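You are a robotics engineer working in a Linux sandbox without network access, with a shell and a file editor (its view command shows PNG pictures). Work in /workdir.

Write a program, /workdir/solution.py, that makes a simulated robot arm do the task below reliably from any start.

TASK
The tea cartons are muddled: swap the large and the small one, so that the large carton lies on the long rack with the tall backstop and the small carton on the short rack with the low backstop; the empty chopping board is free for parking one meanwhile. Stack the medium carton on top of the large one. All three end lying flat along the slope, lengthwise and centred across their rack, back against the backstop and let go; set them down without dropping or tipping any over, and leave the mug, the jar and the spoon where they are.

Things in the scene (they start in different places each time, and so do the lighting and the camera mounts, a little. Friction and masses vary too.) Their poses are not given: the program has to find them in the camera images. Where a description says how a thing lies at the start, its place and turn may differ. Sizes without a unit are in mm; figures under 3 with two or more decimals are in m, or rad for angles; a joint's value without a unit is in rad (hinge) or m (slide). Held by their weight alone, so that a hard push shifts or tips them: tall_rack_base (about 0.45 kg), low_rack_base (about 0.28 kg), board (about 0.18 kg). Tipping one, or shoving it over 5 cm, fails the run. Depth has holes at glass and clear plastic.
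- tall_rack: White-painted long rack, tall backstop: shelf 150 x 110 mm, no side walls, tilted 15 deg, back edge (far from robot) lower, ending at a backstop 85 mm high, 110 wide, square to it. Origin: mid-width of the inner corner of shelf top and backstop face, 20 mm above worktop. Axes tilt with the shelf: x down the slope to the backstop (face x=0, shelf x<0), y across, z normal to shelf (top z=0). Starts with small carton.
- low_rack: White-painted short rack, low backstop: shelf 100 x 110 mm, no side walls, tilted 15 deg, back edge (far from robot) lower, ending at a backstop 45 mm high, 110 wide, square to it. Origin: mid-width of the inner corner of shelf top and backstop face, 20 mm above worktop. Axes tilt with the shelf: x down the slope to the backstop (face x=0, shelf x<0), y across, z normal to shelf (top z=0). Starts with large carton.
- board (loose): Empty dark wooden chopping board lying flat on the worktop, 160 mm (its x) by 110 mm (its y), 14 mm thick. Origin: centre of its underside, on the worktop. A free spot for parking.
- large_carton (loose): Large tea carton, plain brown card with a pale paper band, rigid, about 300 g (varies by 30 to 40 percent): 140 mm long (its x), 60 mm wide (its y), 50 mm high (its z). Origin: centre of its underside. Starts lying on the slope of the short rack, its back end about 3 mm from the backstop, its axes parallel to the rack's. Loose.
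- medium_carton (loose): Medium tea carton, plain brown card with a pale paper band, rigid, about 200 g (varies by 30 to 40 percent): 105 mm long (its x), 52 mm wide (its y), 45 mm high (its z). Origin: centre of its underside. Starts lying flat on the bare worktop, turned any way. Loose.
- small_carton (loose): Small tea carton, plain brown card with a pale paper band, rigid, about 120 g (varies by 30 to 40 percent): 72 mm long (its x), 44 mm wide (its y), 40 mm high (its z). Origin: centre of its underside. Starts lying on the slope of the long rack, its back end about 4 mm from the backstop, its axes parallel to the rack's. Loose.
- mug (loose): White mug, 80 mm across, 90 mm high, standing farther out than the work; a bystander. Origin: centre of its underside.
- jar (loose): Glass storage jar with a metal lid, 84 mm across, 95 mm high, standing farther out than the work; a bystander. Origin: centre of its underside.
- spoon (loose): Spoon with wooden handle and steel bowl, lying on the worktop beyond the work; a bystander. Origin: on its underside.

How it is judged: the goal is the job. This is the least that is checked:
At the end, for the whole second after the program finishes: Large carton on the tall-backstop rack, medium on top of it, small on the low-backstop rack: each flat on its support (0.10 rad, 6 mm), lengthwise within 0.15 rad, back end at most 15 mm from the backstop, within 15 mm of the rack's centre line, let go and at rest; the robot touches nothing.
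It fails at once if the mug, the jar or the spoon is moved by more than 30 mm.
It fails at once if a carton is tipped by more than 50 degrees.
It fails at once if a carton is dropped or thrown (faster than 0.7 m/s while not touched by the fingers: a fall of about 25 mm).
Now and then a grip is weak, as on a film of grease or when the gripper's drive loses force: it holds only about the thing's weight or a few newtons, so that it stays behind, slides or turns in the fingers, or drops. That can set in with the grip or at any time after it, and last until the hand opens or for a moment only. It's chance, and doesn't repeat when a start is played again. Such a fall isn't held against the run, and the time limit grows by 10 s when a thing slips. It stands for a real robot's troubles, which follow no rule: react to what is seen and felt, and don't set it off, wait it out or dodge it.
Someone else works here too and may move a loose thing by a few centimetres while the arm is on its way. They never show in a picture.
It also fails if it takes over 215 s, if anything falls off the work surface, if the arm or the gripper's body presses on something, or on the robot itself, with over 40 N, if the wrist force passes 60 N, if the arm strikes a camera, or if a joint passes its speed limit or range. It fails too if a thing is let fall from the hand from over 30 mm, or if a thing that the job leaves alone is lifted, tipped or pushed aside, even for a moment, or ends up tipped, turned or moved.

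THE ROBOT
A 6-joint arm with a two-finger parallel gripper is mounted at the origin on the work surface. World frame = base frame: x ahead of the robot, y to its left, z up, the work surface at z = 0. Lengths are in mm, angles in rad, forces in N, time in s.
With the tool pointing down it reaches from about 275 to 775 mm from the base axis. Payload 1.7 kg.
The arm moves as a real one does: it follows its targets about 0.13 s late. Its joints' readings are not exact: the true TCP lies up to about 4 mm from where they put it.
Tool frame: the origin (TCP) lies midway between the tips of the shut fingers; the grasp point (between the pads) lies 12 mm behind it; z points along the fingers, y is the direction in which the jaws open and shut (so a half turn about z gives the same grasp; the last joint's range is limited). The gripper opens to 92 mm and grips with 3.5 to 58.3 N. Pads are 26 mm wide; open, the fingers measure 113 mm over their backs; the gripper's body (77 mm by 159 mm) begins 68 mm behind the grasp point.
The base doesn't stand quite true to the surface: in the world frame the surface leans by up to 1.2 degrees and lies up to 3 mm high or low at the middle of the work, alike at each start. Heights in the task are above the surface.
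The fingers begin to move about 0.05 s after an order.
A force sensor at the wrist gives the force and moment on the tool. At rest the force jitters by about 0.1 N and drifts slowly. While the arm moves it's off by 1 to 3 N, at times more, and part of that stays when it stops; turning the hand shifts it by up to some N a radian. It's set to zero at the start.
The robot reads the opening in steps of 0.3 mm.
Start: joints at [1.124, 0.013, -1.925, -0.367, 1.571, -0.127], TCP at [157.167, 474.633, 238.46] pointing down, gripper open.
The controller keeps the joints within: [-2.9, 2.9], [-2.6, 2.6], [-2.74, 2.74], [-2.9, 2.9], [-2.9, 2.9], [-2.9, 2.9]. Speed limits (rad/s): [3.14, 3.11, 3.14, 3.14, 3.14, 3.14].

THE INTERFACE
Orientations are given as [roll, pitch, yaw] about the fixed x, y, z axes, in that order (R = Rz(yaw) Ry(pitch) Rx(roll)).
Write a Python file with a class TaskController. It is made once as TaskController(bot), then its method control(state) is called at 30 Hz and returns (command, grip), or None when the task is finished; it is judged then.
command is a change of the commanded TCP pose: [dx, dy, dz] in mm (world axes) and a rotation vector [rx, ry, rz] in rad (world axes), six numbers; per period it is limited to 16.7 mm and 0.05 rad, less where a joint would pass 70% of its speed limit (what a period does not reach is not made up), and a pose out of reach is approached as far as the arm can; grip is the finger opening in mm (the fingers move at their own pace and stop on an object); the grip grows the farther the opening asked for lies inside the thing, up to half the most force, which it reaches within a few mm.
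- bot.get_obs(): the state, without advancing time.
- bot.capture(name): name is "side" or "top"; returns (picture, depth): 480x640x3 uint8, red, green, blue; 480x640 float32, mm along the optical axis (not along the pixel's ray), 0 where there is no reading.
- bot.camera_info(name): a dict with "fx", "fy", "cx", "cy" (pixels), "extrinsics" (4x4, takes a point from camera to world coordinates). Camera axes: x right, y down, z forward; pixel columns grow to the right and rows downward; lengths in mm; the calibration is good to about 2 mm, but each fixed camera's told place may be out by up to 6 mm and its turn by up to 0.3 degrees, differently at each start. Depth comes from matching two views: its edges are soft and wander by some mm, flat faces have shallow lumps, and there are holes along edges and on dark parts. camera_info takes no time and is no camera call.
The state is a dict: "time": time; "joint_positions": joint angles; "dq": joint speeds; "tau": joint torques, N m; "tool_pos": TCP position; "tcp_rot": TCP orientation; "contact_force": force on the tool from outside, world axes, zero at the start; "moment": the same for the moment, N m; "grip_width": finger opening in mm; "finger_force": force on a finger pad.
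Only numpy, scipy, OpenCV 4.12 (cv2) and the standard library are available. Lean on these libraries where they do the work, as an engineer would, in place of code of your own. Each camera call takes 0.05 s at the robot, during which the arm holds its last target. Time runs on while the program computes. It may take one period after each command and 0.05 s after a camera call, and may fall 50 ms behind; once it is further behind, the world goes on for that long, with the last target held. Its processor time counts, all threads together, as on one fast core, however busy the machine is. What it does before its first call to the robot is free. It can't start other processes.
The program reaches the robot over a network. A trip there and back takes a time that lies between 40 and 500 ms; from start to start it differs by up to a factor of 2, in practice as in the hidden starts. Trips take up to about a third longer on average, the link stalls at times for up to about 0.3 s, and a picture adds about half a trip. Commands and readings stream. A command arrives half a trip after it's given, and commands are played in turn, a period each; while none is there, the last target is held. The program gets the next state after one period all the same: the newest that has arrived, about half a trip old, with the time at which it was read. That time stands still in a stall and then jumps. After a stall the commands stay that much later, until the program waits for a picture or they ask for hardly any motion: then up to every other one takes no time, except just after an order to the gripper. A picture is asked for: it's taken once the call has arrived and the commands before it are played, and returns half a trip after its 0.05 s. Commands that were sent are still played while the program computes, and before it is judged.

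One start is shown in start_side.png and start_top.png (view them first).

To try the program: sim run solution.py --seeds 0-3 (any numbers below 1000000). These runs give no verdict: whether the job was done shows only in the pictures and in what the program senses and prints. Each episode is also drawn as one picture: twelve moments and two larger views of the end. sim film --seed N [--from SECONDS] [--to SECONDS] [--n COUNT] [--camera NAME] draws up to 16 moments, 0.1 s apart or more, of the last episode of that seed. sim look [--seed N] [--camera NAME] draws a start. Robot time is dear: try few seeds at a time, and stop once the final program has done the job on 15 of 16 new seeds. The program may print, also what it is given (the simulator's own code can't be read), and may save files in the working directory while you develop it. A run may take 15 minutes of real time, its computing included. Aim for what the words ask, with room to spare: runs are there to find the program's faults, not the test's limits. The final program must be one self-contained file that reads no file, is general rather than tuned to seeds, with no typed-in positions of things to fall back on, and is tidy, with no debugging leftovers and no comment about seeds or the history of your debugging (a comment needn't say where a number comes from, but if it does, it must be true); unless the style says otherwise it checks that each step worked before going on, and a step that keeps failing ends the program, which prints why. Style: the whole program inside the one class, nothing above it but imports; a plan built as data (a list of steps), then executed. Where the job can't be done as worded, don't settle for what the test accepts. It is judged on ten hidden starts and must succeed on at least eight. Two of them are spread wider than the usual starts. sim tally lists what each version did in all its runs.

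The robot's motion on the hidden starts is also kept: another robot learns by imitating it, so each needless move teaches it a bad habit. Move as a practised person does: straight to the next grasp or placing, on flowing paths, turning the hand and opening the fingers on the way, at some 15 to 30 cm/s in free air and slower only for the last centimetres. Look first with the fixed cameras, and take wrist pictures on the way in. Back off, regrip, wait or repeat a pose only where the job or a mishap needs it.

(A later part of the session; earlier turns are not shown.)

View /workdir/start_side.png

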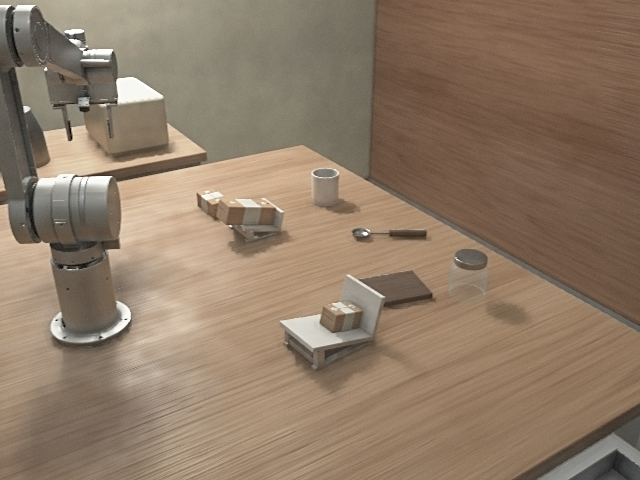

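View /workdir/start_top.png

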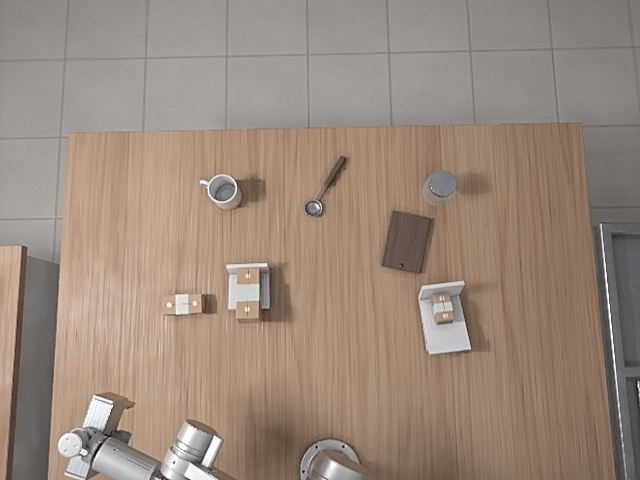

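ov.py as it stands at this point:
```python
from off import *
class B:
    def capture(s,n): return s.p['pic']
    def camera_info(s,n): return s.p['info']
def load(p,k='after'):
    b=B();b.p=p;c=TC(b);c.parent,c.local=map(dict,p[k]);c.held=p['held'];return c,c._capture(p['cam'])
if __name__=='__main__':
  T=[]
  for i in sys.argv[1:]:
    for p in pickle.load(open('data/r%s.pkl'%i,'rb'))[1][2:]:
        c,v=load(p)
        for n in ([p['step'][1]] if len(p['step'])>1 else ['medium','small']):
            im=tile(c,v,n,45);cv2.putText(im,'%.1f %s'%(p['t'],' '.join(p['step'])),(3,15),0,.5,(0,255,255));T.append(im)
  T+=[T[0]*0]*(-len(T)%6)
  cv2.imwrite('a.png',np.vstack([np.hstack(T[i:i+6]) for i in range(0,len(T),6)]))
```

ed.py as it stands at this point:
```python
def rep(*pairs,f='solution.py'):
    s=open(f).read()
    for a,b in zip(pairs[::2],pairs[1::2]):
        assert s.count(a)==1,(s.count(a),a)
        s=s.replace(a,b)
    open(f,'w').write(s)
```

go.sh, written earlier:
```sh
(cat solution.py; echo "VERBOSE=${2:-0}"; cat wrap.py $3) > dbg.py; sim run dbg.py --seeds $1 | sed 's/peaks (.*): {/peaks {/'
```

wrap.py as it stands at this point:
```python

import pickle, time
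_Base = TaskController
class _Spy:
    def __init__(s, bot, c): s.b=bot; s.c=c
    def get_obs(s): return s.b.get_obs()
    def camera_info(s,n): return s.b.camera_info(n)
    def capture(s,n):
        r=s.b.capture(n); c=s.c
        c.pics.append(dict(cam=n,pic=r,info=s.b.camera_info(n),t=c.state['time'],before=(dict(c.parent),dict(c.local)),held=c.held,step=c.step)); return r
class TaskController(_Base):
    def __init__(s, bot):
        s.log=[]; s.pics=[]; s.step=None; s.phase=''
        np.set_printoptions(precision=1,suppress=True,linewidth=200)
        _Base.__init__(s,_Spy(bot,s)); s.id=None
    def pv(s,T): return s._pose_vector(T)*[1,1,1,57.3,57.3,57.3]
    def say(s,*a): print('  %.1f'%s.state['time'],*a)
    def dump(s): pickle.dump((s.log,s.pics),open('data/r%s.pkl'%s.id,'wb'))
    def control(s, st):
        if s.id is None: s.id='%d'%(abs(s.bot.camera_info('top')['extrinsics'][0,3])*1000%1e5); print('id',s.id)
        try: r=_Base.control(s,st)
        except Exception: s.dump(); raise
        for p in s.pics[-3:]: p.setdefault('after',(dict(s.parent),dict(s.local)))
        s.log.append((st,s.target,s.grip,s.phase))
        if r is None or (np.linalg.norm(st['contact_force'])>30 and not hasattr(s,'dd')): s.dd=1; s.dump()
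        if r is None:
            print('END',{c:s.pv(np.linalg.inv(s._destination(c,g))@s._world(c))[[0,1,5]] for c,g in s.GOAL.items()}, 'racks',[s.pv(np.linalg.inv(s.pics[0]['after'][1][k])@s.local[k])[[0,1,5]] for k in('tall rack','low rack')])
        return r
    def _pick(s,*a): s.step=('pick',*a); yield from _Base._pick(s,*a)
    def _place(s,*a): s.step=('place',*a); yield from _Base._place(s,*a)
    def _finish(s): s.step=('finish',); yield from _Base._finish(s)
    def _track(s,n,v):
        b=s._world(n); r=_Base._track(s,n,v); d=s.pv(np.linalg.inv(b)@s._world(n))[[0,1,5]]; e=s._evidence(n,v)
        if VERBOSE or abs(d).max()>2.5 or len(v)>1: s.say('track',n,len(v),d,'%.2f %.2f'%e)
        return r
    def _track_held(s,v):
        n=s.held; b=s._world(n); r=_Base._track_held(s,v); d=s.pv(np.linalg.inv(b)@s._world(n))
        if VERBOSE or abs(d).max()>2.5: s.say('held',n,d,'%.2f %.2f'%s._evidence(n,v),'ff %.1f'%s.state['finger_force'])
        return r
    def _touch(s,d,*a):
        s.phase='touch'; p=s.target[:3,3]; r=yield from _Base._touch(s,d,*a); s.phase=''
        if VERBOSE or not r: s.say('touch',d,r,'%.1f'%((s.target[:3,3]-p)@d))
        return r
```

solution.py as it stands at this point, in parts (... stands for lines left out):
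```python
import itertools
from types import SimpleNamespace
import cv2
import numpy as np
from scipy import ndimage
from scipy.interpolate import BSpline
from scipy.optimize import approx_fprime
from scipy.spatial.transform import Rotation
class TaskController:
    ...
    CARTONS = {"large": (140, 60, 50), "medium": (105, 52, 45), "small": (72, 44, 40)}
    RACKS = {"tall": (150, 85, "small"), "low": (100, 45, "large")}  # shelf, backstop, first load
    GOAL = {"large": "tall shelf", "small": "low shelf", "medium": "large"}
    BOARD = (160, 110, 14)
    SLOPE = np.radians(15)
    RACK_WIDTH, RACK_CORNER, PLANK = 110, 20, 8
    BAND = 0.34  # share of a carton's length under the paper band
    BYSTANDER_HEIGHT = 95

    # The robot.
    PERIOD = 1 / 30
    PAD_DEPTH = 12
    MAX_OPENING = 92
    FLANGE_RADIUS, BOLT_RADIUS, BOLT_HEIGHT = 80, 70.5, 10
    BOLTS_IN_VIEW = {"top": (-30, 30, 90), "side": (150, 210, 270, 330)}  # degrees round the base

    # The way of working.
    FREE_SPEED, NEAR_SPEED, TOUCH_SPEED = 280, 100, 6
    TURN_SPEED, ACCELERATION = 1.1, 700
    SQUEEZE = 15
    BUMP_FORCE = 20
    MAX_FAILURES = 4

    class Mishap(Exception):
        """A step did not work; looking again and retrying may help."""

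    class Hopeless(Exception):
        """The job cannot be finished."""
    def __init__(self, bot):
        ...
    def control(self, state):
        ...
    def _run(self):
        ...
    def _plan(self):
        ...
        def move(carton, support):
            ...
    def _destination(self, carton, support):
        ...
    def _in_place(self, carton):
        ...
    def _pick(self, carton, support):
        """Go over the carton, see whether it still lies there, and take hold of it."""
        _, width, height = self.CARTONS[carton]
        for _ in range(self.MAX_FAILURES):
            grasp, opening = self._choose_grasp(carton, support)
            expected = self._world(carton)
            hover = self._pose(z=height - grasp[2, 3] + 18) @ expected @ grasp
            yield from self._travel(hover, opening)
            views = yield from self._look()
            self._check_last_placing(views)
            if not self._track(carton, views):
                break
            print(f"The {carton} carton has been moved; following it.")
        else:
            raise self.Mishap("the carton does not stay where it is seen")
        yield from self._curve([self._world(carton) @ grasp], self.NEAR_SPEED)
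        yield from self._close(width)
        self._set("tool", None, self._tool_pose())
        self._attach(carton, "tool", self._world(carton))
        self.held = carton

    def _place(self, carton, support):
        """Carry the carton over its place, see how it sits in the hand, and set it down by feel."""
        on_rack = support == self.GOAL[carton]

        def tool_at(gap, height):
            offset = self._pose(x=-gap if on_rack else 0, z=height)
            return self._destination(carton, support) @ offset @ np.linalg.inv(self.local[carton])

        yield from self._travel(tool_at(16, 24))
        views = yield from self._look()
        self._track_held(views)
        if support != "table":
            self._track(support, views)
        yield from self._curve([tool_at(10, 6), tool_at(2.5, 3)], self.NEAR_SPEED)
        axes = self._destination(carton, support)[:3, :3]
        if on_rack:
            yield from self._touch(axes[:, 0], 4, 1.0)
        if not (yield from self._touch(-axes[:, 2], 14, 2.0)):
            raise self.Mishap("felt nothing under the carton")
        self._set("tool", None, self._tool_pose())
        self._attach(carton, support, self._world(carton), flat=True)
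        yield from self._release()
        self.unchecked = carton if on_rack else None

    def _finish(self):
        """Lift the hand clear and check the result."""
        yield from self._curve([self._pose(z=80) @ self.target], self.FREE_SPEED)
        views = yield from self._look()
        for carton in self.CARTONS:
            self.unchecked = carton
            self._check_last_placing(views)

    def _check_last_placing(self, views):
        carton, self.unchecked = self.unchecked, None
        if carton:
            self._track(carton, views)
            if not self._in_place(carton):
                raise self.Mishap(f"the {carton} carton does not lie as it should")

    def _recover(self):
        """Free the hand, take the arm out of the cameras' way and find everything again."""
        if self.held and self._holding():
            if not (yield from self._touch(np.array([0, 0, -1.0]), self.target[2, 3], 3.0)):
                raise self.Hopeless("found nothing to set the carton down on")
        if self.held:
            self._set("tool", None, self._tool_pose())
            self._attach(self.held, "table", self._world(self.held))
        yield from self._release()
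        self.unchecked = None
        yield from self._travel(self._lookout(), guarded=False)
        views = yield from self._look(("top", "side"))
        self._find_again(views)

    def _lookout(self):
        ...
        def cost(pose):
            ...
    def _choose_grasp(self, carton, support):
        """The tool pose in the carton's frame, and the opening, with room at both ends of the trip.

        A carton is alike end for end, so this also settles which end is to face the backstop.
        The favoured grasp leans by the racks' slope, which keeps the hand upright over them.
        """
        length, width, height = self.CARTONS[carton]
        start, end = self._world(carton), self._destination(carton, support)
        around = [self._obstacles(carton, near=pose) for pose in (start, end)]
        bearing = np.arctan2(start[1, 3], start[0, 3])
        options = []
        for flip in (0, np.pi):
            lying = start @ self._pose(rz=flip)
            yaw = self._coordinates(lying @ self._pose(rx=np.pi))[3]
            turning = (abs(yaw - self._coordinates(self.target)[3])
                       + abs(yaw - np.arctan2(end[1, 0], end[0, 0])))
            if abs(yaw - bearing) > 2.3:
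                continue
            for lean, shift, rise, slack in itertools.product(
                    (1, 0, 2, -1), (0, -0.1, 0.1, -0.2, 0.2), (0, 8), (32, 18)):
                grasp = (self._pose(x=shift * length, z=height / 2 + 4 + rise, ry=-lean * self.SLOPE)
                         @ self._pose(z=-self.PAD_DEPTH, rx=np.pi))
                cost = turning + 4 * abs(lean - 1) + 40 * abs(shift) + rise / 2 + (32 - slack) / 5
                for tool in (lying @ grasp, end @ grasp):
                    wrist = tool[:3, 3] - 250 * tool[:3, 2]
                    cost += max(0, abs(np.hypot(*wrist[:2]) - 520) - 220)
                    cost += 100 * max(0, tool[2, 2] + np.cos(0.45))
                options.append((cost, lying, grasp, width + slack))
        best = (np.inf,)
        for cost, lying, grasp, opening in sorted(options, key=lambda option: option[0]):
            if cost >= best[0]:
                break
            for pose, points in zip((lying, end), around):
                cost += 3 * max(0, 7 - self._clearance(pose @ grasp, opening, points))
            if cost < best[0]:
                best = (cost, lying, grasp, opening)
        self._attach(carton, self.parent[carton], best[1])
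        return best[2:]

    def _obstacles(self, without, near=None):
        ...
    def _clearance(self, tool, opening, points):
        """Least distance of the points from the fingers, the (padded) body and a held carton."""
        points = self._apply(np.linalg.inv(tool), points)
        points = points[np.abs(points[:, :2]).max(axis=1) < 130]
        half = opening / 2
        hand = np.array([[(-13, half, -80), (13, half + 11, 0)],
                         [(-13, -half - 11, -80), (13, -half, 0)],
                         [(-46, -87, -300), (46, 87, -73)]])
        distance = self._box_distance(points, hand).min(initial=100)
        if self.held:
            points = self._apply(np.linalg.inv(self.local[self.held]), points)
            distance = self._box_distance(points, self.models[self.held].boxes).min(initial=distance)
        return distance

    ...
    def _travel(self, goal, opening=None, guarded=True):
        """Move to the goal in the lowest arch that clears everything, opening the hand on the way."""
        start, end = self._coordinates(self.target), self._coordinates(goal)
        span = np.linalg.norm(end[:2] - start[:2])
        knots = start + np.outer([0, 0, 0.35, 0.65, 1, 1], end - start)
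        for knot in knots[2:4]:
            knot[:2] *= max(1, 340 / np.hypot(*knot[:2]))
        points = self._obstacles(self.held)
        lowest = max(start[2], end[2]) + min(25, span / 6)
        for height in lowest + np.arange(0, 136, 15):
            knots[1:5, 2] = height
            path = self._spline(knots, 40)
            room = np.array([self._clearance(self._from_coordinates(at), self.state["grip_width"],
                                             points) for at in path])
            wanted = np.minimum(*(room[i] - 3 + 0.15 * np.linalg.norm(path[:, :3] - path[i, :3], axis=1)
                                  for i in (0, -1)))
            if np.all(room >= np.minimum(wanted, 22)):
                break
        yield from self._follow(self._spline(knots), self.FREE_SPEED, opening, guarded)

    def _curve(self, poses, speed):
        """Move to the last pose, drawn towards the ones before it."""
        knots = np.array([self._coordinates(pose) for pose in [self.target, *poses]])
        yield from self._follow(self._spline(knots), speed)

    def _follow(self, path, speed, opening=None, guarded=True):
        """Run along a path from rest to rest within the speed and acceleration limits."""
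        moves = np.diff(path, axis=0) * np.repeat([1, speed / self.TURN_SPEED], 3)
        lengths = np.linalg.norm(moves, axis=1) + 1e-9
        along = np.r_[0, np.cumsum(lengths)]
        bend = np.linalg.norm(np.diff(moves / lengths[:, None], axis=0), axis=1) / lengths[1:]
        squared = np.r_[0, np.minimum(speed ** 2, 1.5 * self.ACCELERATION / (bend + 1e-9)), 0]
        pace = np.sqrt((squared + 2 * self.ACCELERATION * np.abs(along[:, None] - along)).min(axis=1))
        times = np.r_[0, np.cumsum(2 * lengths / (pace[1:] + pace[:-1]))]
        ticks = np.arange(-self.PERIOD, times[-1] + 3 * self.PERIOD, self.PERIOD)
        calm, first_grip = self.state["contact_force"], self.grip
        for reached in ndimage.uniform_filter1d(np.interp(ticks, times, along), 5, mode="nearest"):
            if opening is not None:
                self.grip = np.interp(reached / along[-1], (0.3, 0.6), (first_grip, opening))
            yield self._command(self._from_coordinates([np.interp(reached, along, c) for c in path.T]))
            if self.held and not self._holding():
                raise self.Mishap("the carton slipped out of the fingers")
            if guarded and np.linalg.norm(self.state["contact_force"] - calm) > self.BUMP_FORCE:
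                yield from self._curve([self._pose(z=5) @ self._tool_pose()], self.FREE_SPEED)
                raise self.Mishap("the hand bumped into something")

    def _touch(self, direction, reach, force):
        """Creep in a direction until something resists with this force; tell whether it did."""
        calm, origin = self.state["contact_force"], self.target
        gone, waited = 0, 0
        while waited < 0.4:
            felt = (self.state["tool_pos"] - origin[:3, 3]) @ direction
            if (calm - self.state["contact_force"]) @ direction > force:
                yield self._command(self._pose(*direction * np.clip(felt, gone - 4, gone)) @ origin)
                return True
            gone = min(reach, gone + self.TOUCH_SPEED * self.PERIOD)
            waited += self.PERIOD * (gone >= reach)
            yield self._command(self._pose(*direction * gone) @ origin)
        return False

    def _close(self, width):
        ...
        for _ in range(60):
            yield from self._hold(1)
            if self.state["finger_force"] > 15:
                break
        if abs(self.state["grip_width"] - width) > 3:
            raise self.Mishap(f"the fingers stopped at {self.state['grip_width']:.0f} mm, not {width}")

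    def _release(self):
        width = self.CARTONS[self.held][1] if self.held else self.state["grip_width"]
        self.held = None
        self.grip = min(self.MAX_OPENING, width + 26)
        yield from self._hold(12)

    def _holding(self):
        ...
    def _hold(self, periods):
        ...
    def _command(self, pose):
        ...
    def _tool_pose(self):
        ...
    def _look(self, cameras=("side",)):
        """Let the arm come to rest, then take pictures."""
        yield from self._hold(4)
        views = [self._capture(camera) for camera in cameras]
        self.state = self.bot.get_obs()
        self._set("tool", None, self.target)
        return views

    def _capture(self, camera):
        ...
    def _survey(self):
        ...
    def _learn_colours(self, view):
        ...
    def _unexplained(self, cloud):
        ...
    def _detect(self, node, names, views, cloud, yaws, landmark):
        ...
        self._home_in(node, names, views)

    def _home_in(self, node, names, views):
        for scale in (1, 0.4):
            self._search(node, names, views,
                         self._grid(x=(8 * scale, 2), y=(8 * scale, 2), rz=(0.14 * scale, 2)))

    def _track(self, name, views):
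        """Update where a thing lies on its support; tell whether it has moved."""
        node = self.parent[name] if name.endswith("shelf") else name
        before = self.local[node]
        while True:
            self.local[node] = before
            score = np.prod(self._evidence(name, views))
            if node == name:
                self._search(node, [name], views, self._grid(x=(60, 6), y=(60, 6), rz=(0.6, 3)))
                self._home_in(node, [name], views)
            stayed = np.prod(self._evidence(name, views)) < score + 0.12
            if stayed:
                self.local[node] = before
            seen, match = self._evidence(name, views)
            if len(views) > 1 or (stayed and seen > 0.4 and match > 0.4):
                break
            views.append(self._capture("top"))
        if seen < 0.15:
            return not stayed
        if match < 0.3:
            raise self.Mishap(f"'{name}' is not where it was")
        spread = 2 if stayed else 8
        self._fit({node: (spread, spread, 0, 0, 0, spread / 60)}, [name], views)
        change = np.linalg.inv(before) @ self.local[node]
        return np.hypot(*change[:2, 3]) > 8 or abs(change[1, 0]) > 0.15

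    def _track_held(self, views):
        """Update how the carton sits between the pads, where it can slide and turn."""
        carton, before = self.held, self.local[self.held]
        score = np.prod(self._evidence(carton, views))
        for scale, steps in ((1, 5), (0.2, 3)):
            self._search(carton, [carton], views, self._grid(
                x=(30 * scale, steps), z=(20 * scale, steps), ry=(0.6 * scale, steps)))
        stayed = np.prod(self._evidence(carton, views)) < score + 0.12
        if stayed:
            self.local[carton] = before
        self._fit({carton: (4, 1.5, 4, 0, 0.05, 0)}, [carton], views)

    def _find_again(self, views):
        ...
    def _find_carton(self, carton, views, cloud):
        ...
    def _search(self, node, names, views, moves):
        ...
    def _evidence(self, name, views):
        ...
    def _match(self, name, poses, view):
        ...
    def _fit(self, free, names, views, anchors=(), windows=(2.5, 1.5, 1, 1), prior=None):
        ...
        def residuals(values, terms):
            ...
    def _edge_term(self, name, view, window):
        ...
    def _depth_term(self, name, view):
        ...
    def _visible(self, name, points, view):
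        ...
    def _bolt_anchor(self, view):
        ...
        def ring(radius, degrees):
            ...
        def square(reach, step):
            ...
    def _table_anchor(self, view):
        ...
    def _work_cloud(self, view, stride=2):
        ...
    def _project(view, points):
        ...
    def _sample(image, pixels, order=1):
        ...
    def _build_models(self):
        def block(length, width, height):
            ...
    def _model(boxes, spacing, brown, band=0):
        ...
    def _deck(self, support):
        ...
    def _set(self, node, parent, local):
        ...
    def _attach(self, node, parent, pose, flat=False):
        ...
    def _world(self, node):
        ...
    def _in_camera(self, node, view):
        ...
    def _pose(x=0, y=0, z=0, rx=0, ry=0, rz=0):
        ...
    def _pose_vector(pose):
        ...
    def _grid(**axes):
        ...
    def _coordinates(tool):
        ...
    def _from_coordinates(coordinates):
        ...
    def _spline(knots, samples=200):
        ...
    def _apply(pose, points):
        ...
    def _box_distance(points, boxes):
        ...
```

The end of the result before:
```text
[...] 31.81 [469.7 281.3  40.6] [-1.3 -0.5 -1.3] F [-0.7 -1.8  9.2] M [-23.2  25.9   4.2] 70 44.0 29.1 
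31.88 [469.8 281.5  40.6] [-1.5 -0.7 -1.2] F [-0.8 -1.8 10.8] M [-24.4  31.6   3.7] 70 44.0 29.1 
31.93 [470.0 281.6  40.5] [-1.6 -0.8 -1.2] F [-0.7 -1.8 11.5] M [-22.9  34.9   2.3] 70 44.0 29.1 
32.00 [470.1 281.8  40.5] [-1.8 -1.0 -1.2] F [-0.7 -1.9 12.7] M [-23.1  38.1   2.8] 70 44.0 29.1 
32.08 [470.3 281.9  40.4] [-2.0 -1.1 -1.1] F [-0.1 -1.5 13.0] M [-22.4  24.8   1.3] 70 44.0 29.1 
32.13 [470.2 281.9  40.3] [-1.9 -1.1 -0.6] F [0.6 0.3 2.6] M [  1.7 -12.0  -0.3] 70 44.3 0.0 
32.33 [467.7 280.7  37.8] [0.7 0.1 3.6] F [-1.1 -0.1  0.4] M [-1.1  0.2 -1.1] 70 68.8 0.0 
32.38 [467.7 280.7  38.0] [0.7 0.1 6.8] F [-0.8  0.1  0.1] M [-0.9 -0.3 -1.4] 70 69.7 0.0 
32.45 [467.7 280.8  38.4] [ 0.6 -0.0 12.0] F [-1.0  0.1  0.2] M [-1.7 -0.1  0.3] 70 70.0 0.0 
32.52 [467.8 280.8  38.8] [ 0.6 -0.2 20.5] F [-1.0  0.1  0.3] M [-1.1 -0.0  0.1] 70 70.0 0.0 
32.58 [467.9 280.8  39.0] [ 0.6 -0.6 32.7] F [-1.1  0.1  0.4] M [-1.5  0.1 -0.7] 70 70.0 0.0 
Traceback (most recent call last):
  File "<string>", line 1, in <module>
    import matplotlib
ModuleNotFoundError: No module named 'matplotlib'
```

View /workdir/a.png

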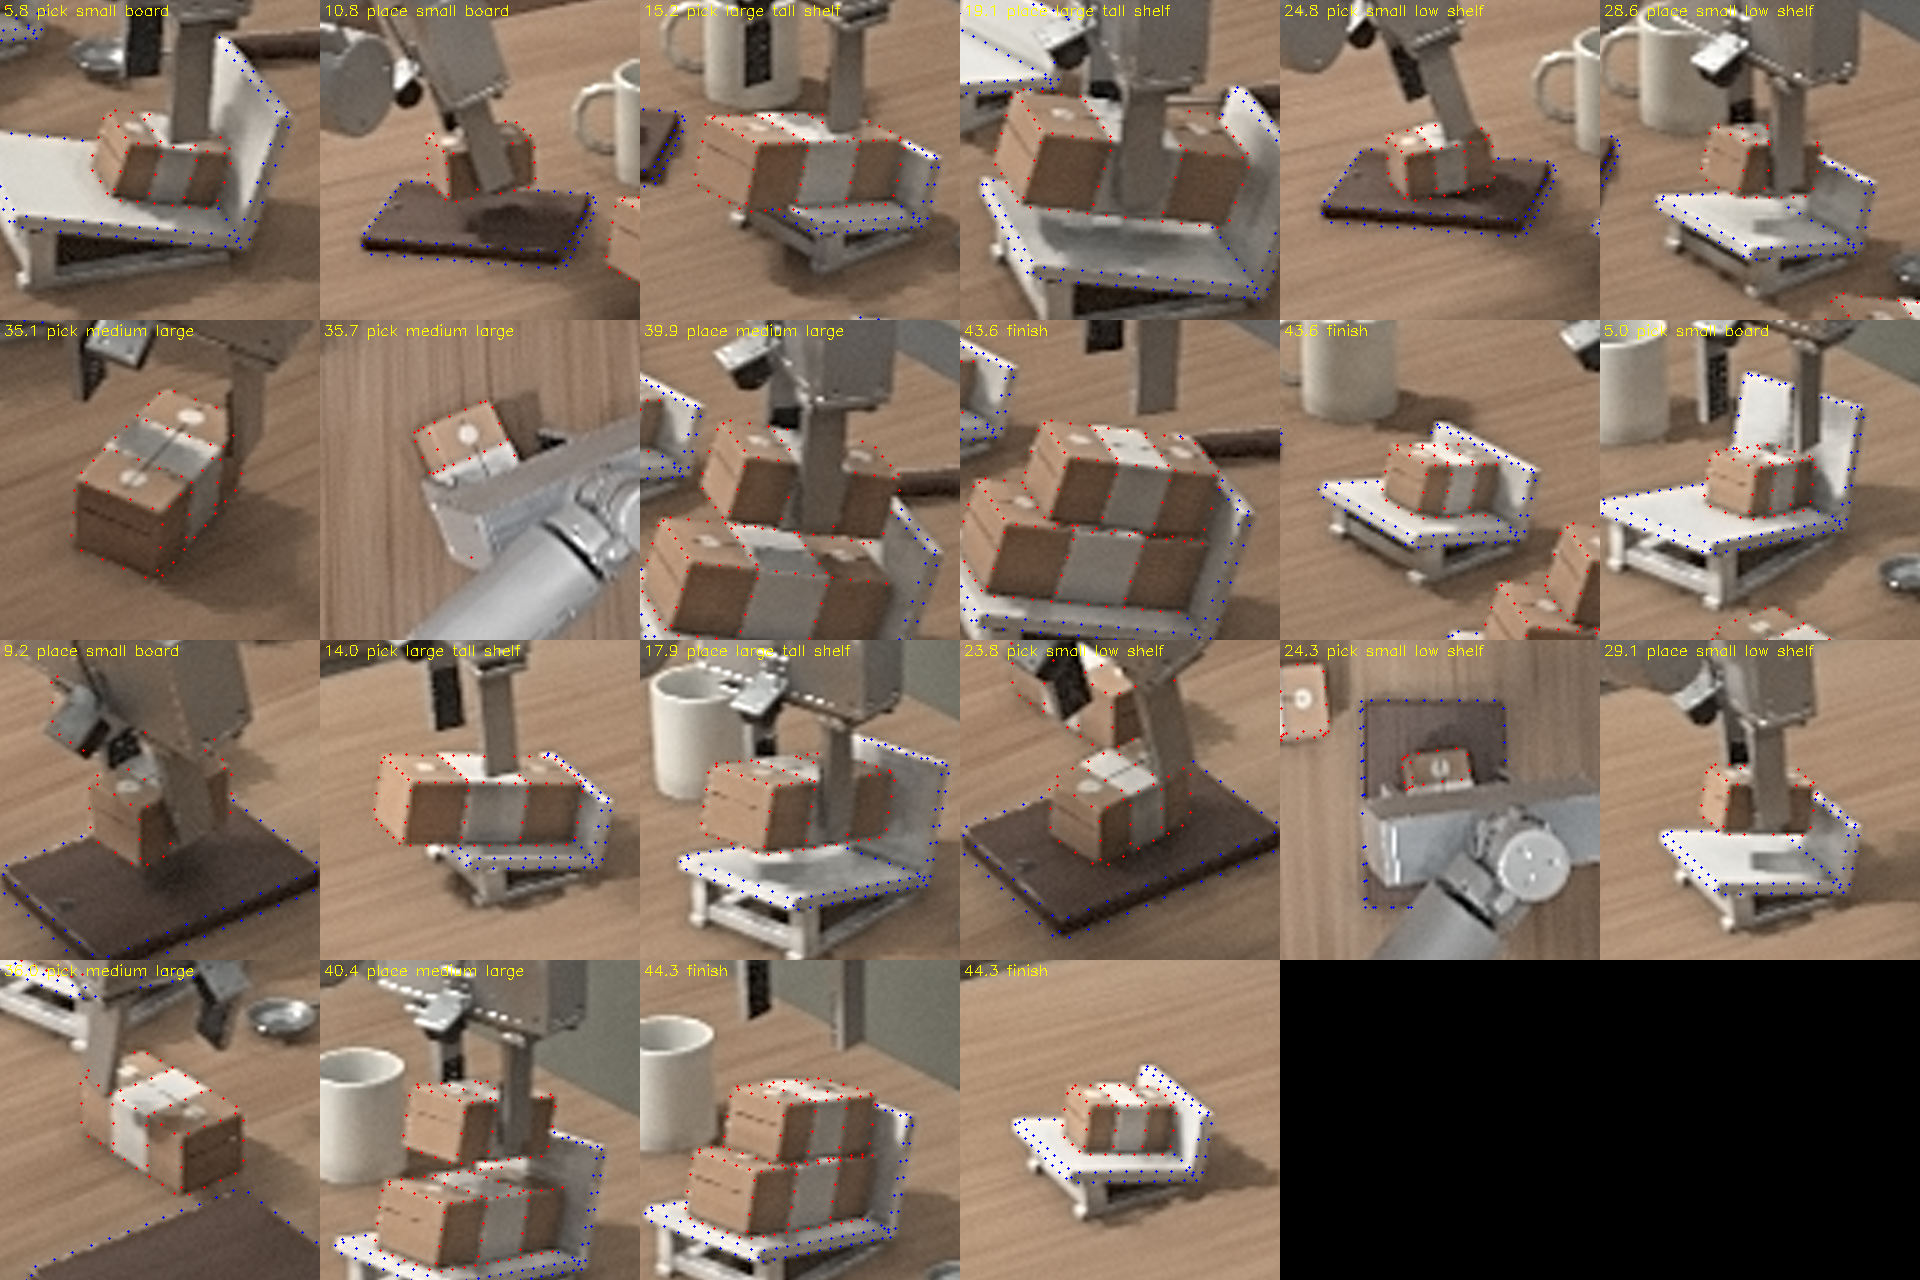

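```bash
cd /workdir; cat > kin.py <<'E'
from ov import *
from scipy.spatial.transform import Rotation as R
import itertools
L=[pickle.load(open(f,'rb')) for f in glob.glob('data/r*.pkl')]
S=[l[0] for x in L for l in x[0]][::5]
q=np.array([s['joint_positions'] for s in S]);p=np.array([s['tool_pos'] for s in S]);z=R.from_euler('xyz',[s['tcp_rot'] for s in S]).as_matrix()[:,:,2]
print(q.min(0),q.max(0))
t=np.c_[-np.sin(q[:,0]),np.cos(q[:,0]),0*q[:,0]]
c=np.linalg.lstsq(np.c_[(z*t).sum(1),np.ones(len(q))],(p*t).sum(1));print(c[:2]);w=p-c[0][0]*z
W=np.hypot(w[:,0],w[:,1])+1j*w[:,2]
for s in itertools.product((1,-1),repeat=3):
    a=np.cumsum(q[:,1:4]*s,1);c=np.linalg.lstsq(np.c_[np.ones(len(q)),np.exp(1j*a)],W)
    if c[1]<1000: print(s,c[0],abs(c[0]),c[1])
im=np.zeros((800,1600,3),'u1')
for x in L:
  for pp in x[1][2:]:
    c,v=load(pp);r,u=np.indices((480,640)).reshape(2,-1)
    ok=(cv2.morphologyEx(v.depth,cv2.MORPH_GRADIENT,np.ones((3,3)))<30).ravel()
    P=c._apply(np.linalg.inv(c._in_camera('tool',v)),np.c_[(np.c_[u,r]-v.centre)/v.focal,np.ones(len(r))]*v.depth.reshape(-1,1))[ok]
    P=P[(P[:,0]>-290)&(P[:,0]<100)&(abs(P[:,1])<190)&(P[:,2]<0)&(P[:,2]>-340)]
    im[(700+2*P[:,2]).astype(int),(600+2*P[:,0]).astype(int)]=255;im[(700+2*P[:,2]).astype(int),(1200+2*P[:,1]).astype(int)]=np.where(P[:,:1]>-100,255,60)
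im[::100,:,2]=200;im[:,::100,2]=200;cv2.imwrite('a.png',im)
E
python3 kin.py
```

View /workdir/a.png

```text
[-0.9 -0.4 -2.4 -1.4  1.4 -2.1] [ 1.1  1.  -1.4 -0.2  1.8  0.6]
(array([224. ,  63.2]), array([0.]))
(-1, 1, -1) [ 3.9+260.8j  0.8+313.8j -0.8+312.6j  0.5+199.3j] [260.8 313.8 312.6 199.3] [9.3]
```

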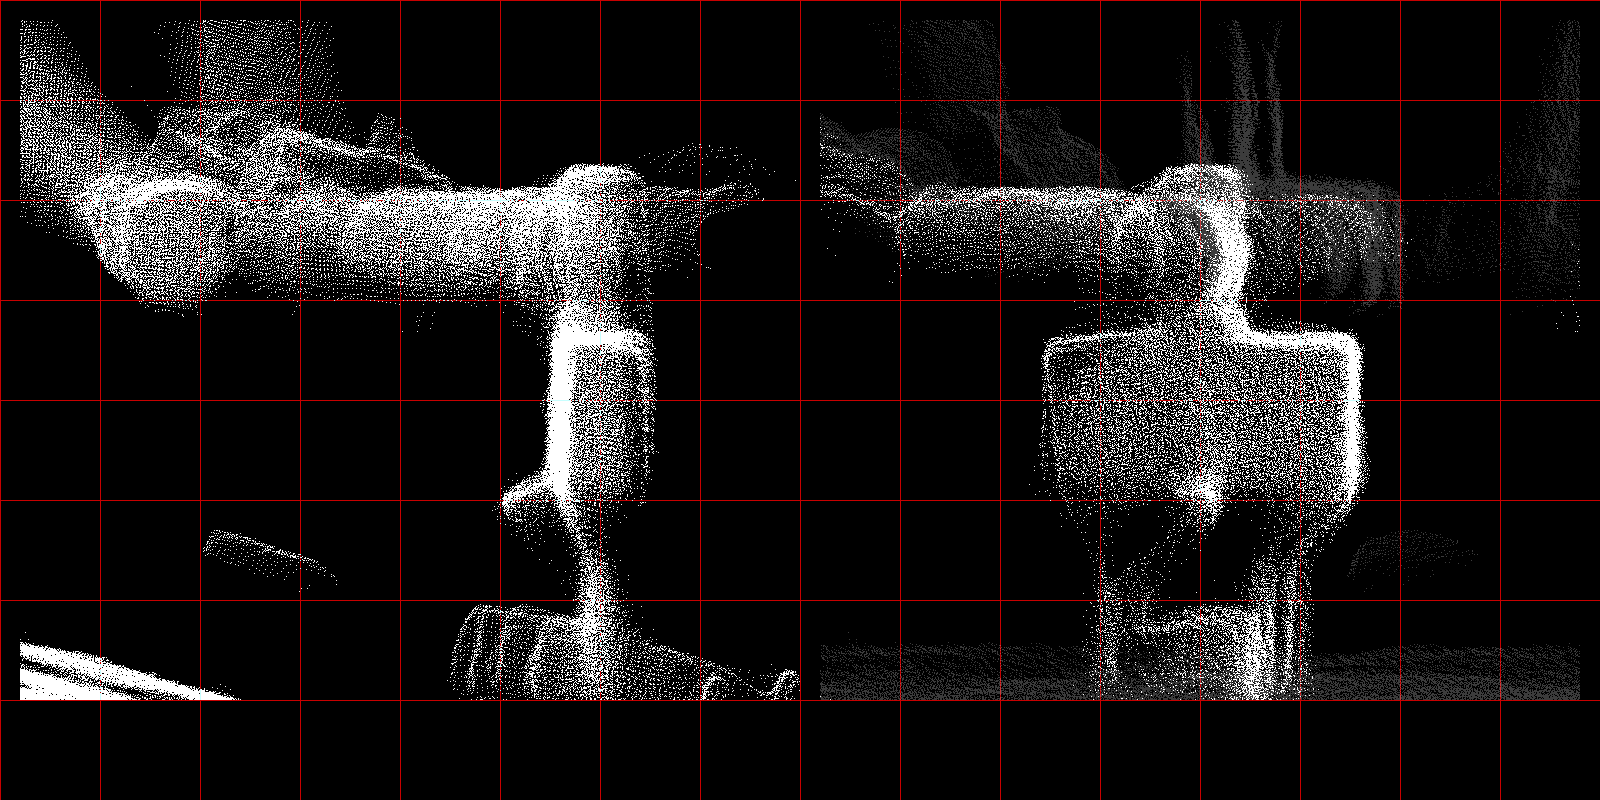

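```bash
cd /workdir; python3 - <<'E'
from ed import rep
s=open('solution.py').read()
def between(a,b): return s[s.index(a):s.index(b)]
rep(
"[(-46, -87, -300), (46, 87, -73)]","[(-58, -87, -300), (34, 87, -73)]",
"""                    wrist = tool[:3, 3] - 250 * tool[:3, 2]
                    cost += max(0, abs(np.hypot(*wrist[:2]) - 520) - 220)
                    cost += 100 * max(0, tool[2, 2] + np.cos(0.45))
""","""                    radius = np.hypot(*tool[:2, 3] - self.WRIST_HEIGHT * tool[:2, 2])
                    cost += abs(radius - np.clip(radius, *self.WRIST_REACH))
                    cost += 200 * max(0, tool[2, 2] + np.cos(0.3))
""",
"    MAX_OPENING = 92\n","    MAX_OPENING = 92\n    WRIST_HEIGHT, WRIST_REACH = 224, (345, 770)\n",
"max(1, 340 / np.hypot(*knot[:2]))","max(1, min(430, np.hypot(*start[:2]), np.hypot(*end[:2])) / np.hypot(*knot[:2]))",
"= 280, 100, 6","= 280, 120, 4",
"""        pace = np.sqrt(""","""        squared = np.minimum(squared, (landing + 5 * (along[-1] - along)) ** 2)
        pace = np.sqrt(""",
'''    def _follow(self, path, speed, opening=None, guarded=True):
        """Run along a path from rest to rest within the speed and acceleration limits."""''',
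'''    def _follow(self, path, speed, landing=25, opening=None, guarded=True):
        """Run along a path from rest to rest, easing off to the landing speed so as not to overshoot."""''',
"self.FREE_SPEED, opening, guarded)","self.FREE_SPEED, opening=opening, guarded=guarded)",
"def _curve(self, poses, speed):","def _curve(self, poses, speed, **options):",
"self._follow(self._spline(knots), speed)","self._follow(self._spline(knots), speed, **options)",
"self._tool_pose()], self.FREE_SPEED)","self._tool_pose()], self.FREE_SPEED,\n                                       landing=self.FREE_SPEED, guarded=False)",
between("        yield from self._curve([tool_at(10, 6)","            raise self.Mishap(\"felt nothing"),
"""        calm = self.state["contact_force"]
        yield from self._curve([tool_at(4, 12), tool_at(0.5, 1.5)], self.NEAR_SPEED, landing=10)
        if not (yield from self._touch(-self._world(support)[:3, 2], 14, self.TOUCH_SPEED, calm)):
""",
between("    def _touch(","    def _release("),
'''    def _touch(self, direction, reach, speed, calm):
        """Creep on until the force against the motion exceeds the calm one; tell whether it did."""
        origin = self.target
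        for tick in range(1, int((reach / speed + 0.6) / self.PERIOD)):
            gone = min(reach, tick * self.PERIOD * speed)
            yield self._command(self._pose(*direction * gone) @ origin)
            arrived = (self.state["tool_pos"] - origin[:3, 3]) @ direction
            resistance = (calm - self.state["contact_force"]) @ direction
            if resistance > (self.TOUCH_FORCE if arrived > -2 else 4 * self.TOUCH_FORCE):
                yield self._command(self._pose(*direction * min(arrived, gone)) @ origin)
                return True
        return False

    def _close(self, width):
        """Shut the fingers on a carton; tell whether the grip feels firm."""
        self.grip = width - self.SQUEEZE
        met = np.inf
        for _ in range(60):
            yield from self._hold(1)
            if self.state["grip_width"] < width + 2:
                met = min(met, self.state["time"])
            if self.state["time"] - met > (0 if self.state["finger_force"] > self.FIRM_GRIP else 0.2):
                break
        if abs(self.state["grip_width"] - width) > 3:
            raise self.Mishap(f"the fingers stopped at {self.state['grip_width']:.0f} mm, not {width}")
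        return self.state["finger_force"] > self.FIRM_GRIP

''',
"    BUMP_FORCE = 20\n","    TOUCH_FORCE, BUMP_FORCE, FIRM_GRIP = 2, 20, 15\n",
"        yield from self._close(width)\n","""        if not (yield from self._close(width)):
            print(f"The grip on the {carton} carton feels weak; gripping again.")
            yield from self._release()
            yield from self._close(width)
""",
"""        self._set("tool", None, self.target)
        return views
""","""        for _ in range(15):
            if np.linalg.norm(self.state["tool_pos"] - self.target[:3, 3]) < 5:
                break
            yield from self._hold(1)
        else:
            self.target = self._tool_pose()  # motion that the controller cut short is not made up
        self._set("tool", None, self._tool_pose())
        return views
""",
between("    def _track(self","    def _track_held("),
'''    def _track(self, name, views, insist=True):
        """Update where a thing lies on its support; tell whether it has moved.

        With `insist`, a top picture is added to the views if the side picture leaves doubt.
        """
        is_shelf = name.endswith("shelf")
        node, reach = (self.parent[name], 2) if is_shelf else (name, 6)
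        before = self.local[node]
        while True:
            self.local[node] = before
            seen, match = self._evidence(name, views)
            self._search(node, [name], views, self._grid(x=(10 * reach, reach), y=(10 * reach, reach),
                                                         rz=(0.1 * reach, reach // 2)))
            self._home_in(node, [name], views)
            new_seen, new_match = self._evidence(name, views)
            moved = new_match > max(0.35, match + 0.1) and new_seen * new_match > seen * match + 0.1
            if moved:
                seen, match = new_seen, new_match
            else:
                self.local[node] = before
            if len(views) > 1 or not insist or (seen > 0.4 and match > (0.55 if moved else 0.35)):
                break
            views.append(self._capture("top"))
        if seen > 0.3 and match < 0.1 and not is_shelf:
            raise self.Mishap(f"'{name}' is not where it was")
        if seen > 0.15:
            spread = 8 if moved else 2
            self._fit({node: (spread, spread, 0, 0, 0, spread / 60)}, [name], views)
        change = np.linalg.inv(before) @ self.local[node]
        return np.hypot(*change[:2, 3]) > 8 or abs(change[1, 0]) > 0.15

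''',
"""            self._track(carton, views)
            if not self._in_place(carton):
""","""            for name in (self.GOAL[carton], carton):
                self._track(name, views, insist)
            if not self._in_place(carton):
""",
"def _check_last_placing(self, views):","def _check_last_placing(self, views, insist=False):",
"""            self.unchecked = carton
            self._check_last_placing(views)""","""            self.unchecked = carton
            self._check_last_placing(views, insist=True)""",
"""            if not (yield from self._touch(np.array([0, 0, -1.0]), self.target[2, 3], 3.0)):
                raise self.Hopeless("found nothing to set the carton down on")
""","""            yield from self._hold(15)
            yield from self._touch(np.array([0, 0, -1.0]), self.target[2, 3], 2 * self.TOUCH_SPEED,
                                   self.state["contact_force"])
""")
rep("def _track(s,n,v):","def _track(s,n,v,*a):","_Base._track(s,n,v)","_Base._track(s,n,v,*a)",f='wrap.py')
E
sh go.sh 2-7 1 | grep -v 'track .* 1 \[ *-\?[01]\.[0-9 ] *-\?[01]\.[0-9 ] *-\?[01]\..\?\] 0.[5-9]. 0.[5-9]'
```

```text
seed 2: ran (44.88 s, 0.87 s of it while the program computed)
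  peaks {'wrist_N': 10.09, 'joint_speed': 0.27}; upsets: ['medium_carton was moved 19 mm at 33.5 s']
  printed:
    id 45311
      9.6 held small [-0.6  0.6  0.9  0.   0.4  0. ] 0.71 0.51 ff 29.1
      11.2 touch [ 0. -0. -1.] True 0.7
      18.8 held large [-0.4  1.8  1.  -0.  -0.   0. ] 0.84 0.69 ff 29.1
      20.3 touch [-0.2  0.1 -1. ] True 0.1
      23.8 track large 1 [0.4 2.2 0. ] 0.92 0.79
      27.6 held small [ 0.4 -0.2  0.2 -0.  -0.4 -0. ] 0.67 0.52 ff 29.1
      29.3 touch [-0.2  0.1 -1. ] True 0.8
      34.7 track medium 1 [18.4 -4.8 -0.2] 0.83 0.71
    The medium carton has been moved; following it.
      39.9 held medium [-1.9  1.2  0.9  0.  -0.1  0. ] 0.81 0.51 ff 29.1
      41.5 touch [-0.2  0.1 -1. ] True -0.3
    Done: all three cartons are seen in place.
    END {'large': array([ 1. ,  2.7, -0.3]), 'small': array([-0.3,  2. , -1.3]), 'medium': array([ 0.3,  1.4, -0.2])} racks [array([ 2.2, -1.1,  0.4]), array([ 0.5,  0.3, -0.1])]
seed 3: ran (43.33 s, 0.89 s of it while the program computed)
  peaks {'wrist_N': 7.63, 'joint_speed': 0.41}; upsets: ['medium_carton was moved 25 mm at 4.7 s']
  printed:
    id 58333
      9.5 held small [-1.   1.4  0.7  0.   0.7  0. ] 0.74 0.35 ff 29.1
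      10.9 touch [ 0. -0. -1.] True 0.5
      18.3 held large [-1.2  2.1  1.5  0.   0.4 -0. ] 0.83 0.66 ff 29.0
      19.7 touch [-0.3 -0.  -1. ] True -0.2
      26.7 held small [-1.1  0.2 -0.2  0.   2.8  0. ] 0.75 0.45 ff 29.1
      28.0 touch [-0.2  0.  -1. ] True -0.9
      33.0 track low shelf 1 [ 0.9 -0.4 -1.2] 0.36 0.45
      33.0 track small 1 [ 0.6 -1.6 -2. ] 0.80 0.72
      33.0 track medium 1 [-23.    9.2  -0.1] 0.80 0.68
    The medium carton has been moved; following it.
      38.3 held medium [ 1.   1.9 -0.4  0.   0.6 -0. ] 0.76 0.58 ff 29.1
      39.9 touch [-0.3 -0.  -1. ] True 0.5
      41.8 track tall shelf 1 [0.2 0.1 0.1] 0.47 0.48
      41.8 track low shelf 1 [ 0.4 -0.2  0.5] 0.70 0.46
    Done: all three cartons are seen in place.
    END {'large': array([2.2, 1.5, 0.2]), 'small': array([-0.3,  0.5, -2.6]), 'medium': array([1.1, 1.5, 0.1])} racks [array([ 0.4, -1.1, -0.1]), array([ 0.7, -2.2, -0.7])]
seed 4: ran (46.31 s, 0.94 s of it while the program computed)
  peaks {'wrist_N': 7.27, 'joint_speed': 0.3}
  printed:
    id 34951
      9.2 held small [-0.4  0.8  0.6  0.   1.2 -0. ] 0.72 0.61 ff 29.0
      10.6 touch [ 0. -0. -1.] True -0.1
      17.9 held large [ 0.6  1.4 -0.9 -0.  -0.2 -0. ] 0.82 0.69 ff 29.0
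      19.7 touch [-0.2  0.1 -1. ] True 1.5
      23.8 track tall shelf 1 [-1.3  0.7 -0.2] 0.27 0.65
      28.7 held small [ 1.3  0.1  1.3  0.  -0.4 -0. ] 0.78 0.37 ff 29.1
      30.6 touch [-0.2  0.  -1. ] True 1.0
      35.9 track low shelf 1 [1.  0.7 0. ] 0.22 0.73
      35.9 track small 1 [-2.4 -2.  -0.9] 0.36 0.67
      40.9 held medium [ 1.7  0.8 -0.5 -0.   0.5  0. ] 0.67 0.49 ff 29.1
      42.9 touch [-0.2  0.1 -1. ] True 2.3
    Done: all three cartons are seen in place.
    END {'large': array([-0.5,  1.4,  1.2]), 'small': array([-0.4, -0.5, -2.4]), 'medium': array([-3.5, -0.1, -0.1])} racks [array([-0. , -0.4,  0.6]), array([-1.3,  0.7,  0.9])]
seed 5: ran (49.03 s, 0.83 s of it while the program computed)
  peaks {'wrist_N': 8.18, 'joint_speed': 0.33}
  printed:
    id 43935
      12.2 held small [-0.2  0.6  0.6  0.   0.3 -0. ] 0.73 0.54 ff 29.1
      14.0 touch [ 0. -0. -1.] True 1.8
      22.1 held large [-0.9  1.4  0.1  0.   0.5  0. ] 0.82 0.77 ff 29.1
      23.6 touch [-0.2  0.  -1. ] True -0.3
      33.3 held small [-1.8  1.4 -0.5  0.   2.2  0. ] 0.74 0.57 ff 29.1
      33.3 track low shelf 1 [-2.2 -0.1  0.1] 0.77 0.87
      34.7 touch [-0.2  0.1 -1. ] True -0.2
      43.9 held medium [-0.7  2.3 -1.  -0.   1.2 -0. ] 0.80 0.63 ff 29.1
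      45.5 touch [-0.2  0.  -1. ] True -0.0
      47.5 track tall shelf 1 [ 0.6 -0.2 -0.1] 0.48 0.69
    Done: all three cartons are seen in place.
    END {'large': array([1.4, 1.1, 0.1]), 'small': array([ 1.2,  0.9, -0.7]), 'medium': array([ 0.2, -0.5,  0.3])} racks [array([ 1.6, -0.9, -0.4]), array([-1.1, -0.1, -0.2])]
seed 6: ran (53.79 s, 1.32 s of it while the program computed)
  peaks {'wrist_N': 10.45, 'joint_speed': 0.42}
  printed:
    id 71083
      9.1 held small [0.1 0.8 1.9 0.  0.9 0. ] 0.71 0.64 ff 29.1
      10.6 touch [ 0. -0. -1.] True 0.1
    16.5 s, step ('place', 'large', 'tall shelf'): the carton slipped out of the fingers
      19.6 track tall shelf 2 [-0.1  0.   0.1] 0.74 0.80
      19.6 track low shelf 2 [ 0.2 -0.   0. ] 0.43 0.68
      19.6 track board 2 [1.6 1.2 0.5] 0.57 0.94
      19.6 track medium 2 [-0.  -0.1  0.1] 0.97 0.77
      19.6 track small 2 [-0.4 -1.3 -0.5] 0.92 0.64
      27.6 held large [-0.3  1.5 -1.  -0.  -0.4  0. ] 0.79 0.62 ff 29.1
      29.3 touch [-0.2  0.  -1. ] True 0.6
      33.6 track tall shelf 1 [ 0.5  0.2 -0.1] 0.25 0.62
      33.6 track large 1 [ 0.6  0.1 -0.4] 0.40 0.67
      37.5 held small [-0.8  1.1  1.8  0.  -0.3 -0. ] 0.75 0.57 ff 29.1
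      38.9 touch [-0.2  0.  -1. ] True -0.4
      48.5 held medium [-3.8  0.4 -0.5 -0.   0.2 -0. ] 0.70 0.66 ff 29.1
      50.2 touch [-0.2  0.  -1. ] True 0.1
    Done: all three cartons are seen in place.
    END {'large': array([0.3, 2. , 0.3]), 'small': array([ 0.3,  0.6, -0. ]), 'medium': array([-0.8,  2.5,  0.8])} racks [array([ 1. , -0.5,  0.2]), array([-0.1,  0.5,  0.9])]
seed 7: ran (41.23 s, 0.78 s of it while the program computed)
  peaks {'wrist_N': 10.77, 'joint_speed': 0.38}
  printed:
    id 30827
      9.5 held small [ 2.2  1.5  2.6  0.   0.6 -0. ] 0.71 0.52 ff 29.1
      10.6 touch [ 0. -0. -1.] True -1.1
      17.9 held large [-3.2  1.8  0.4  0.   0.2 -0. ] 0.82 0.58 ff 29.1
      19.2 touch [-0.2  0.  -1. ] True -0.3
      23.7 track tall shelf 1 [ 0.  0. -0.] 0.03 0.36
      23.7 track large 1 [ 0.  0. -0.] 0.01 -0.05
      27.3 held small [-2.5  1.3  1.5  0.  -0.7 -0. ] 0.82 0.53 ff 29.1
      28.7 touch [-0.2 -0.1 -1. ] True -0.4
      31.8 track small 1 [ 2.6  2.  -0.2] 0.95 0.72
      35.9 held medium [-4.8  1.7  0.2  0.  -1.1  0. ] 0.79 0.50 ff 29.0
      35.9 track large 1 [ 1.9  2.  -1.7] 0.88 0.80
      37.4 touch [-0.2  0.  -1. ] True -0.3
      39.3 track tall shelf 2 [ 0.4  0.7 -0.3] 0.33 0.53
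      39.3 track large 2 [-0.8 -1.8  2.9] 0.57 0.79
      39.3 track large 2 [-0.1 -0.2  0.1] 0.57 0.79
      39.3 track medium 2 [ 0.5 -0.1 -0.2] 0.53 0.63
      39.3 track low shelf 2 [0.8 1.2 0.8] 0.65 0.73
      39.3 track small 2 [-1.6 -1.2 -0.4] 0.96 0.68
    Done: all three cartons are seen in place.
    END {'large': array([0.7, 0.7, 1.3]), 'small': array([ 0.9,  0.9, -0.6]), 'medium': array([-0.3, -0.5,  2.8])} racks [array([ 0.1, -0.2, -0.2]), array([-0.3, -0.3, -0.7])]
seed 2 drawn, picture: /workdir/pics/film_16_2.png
seed 3 drawn, picture: /workdir/pics/film_16_3.png
seed 4 drawn, picture: /workdir/pics/film_16_4.png
seed 5 drawn, picture: /workdir/pics/film_16_5.png
seed 6 drawn, picture: /workdir/pics/film_16_6.png
seed 7 drawn, picture: /workdir/pics/film_16_7.png
6 run
```

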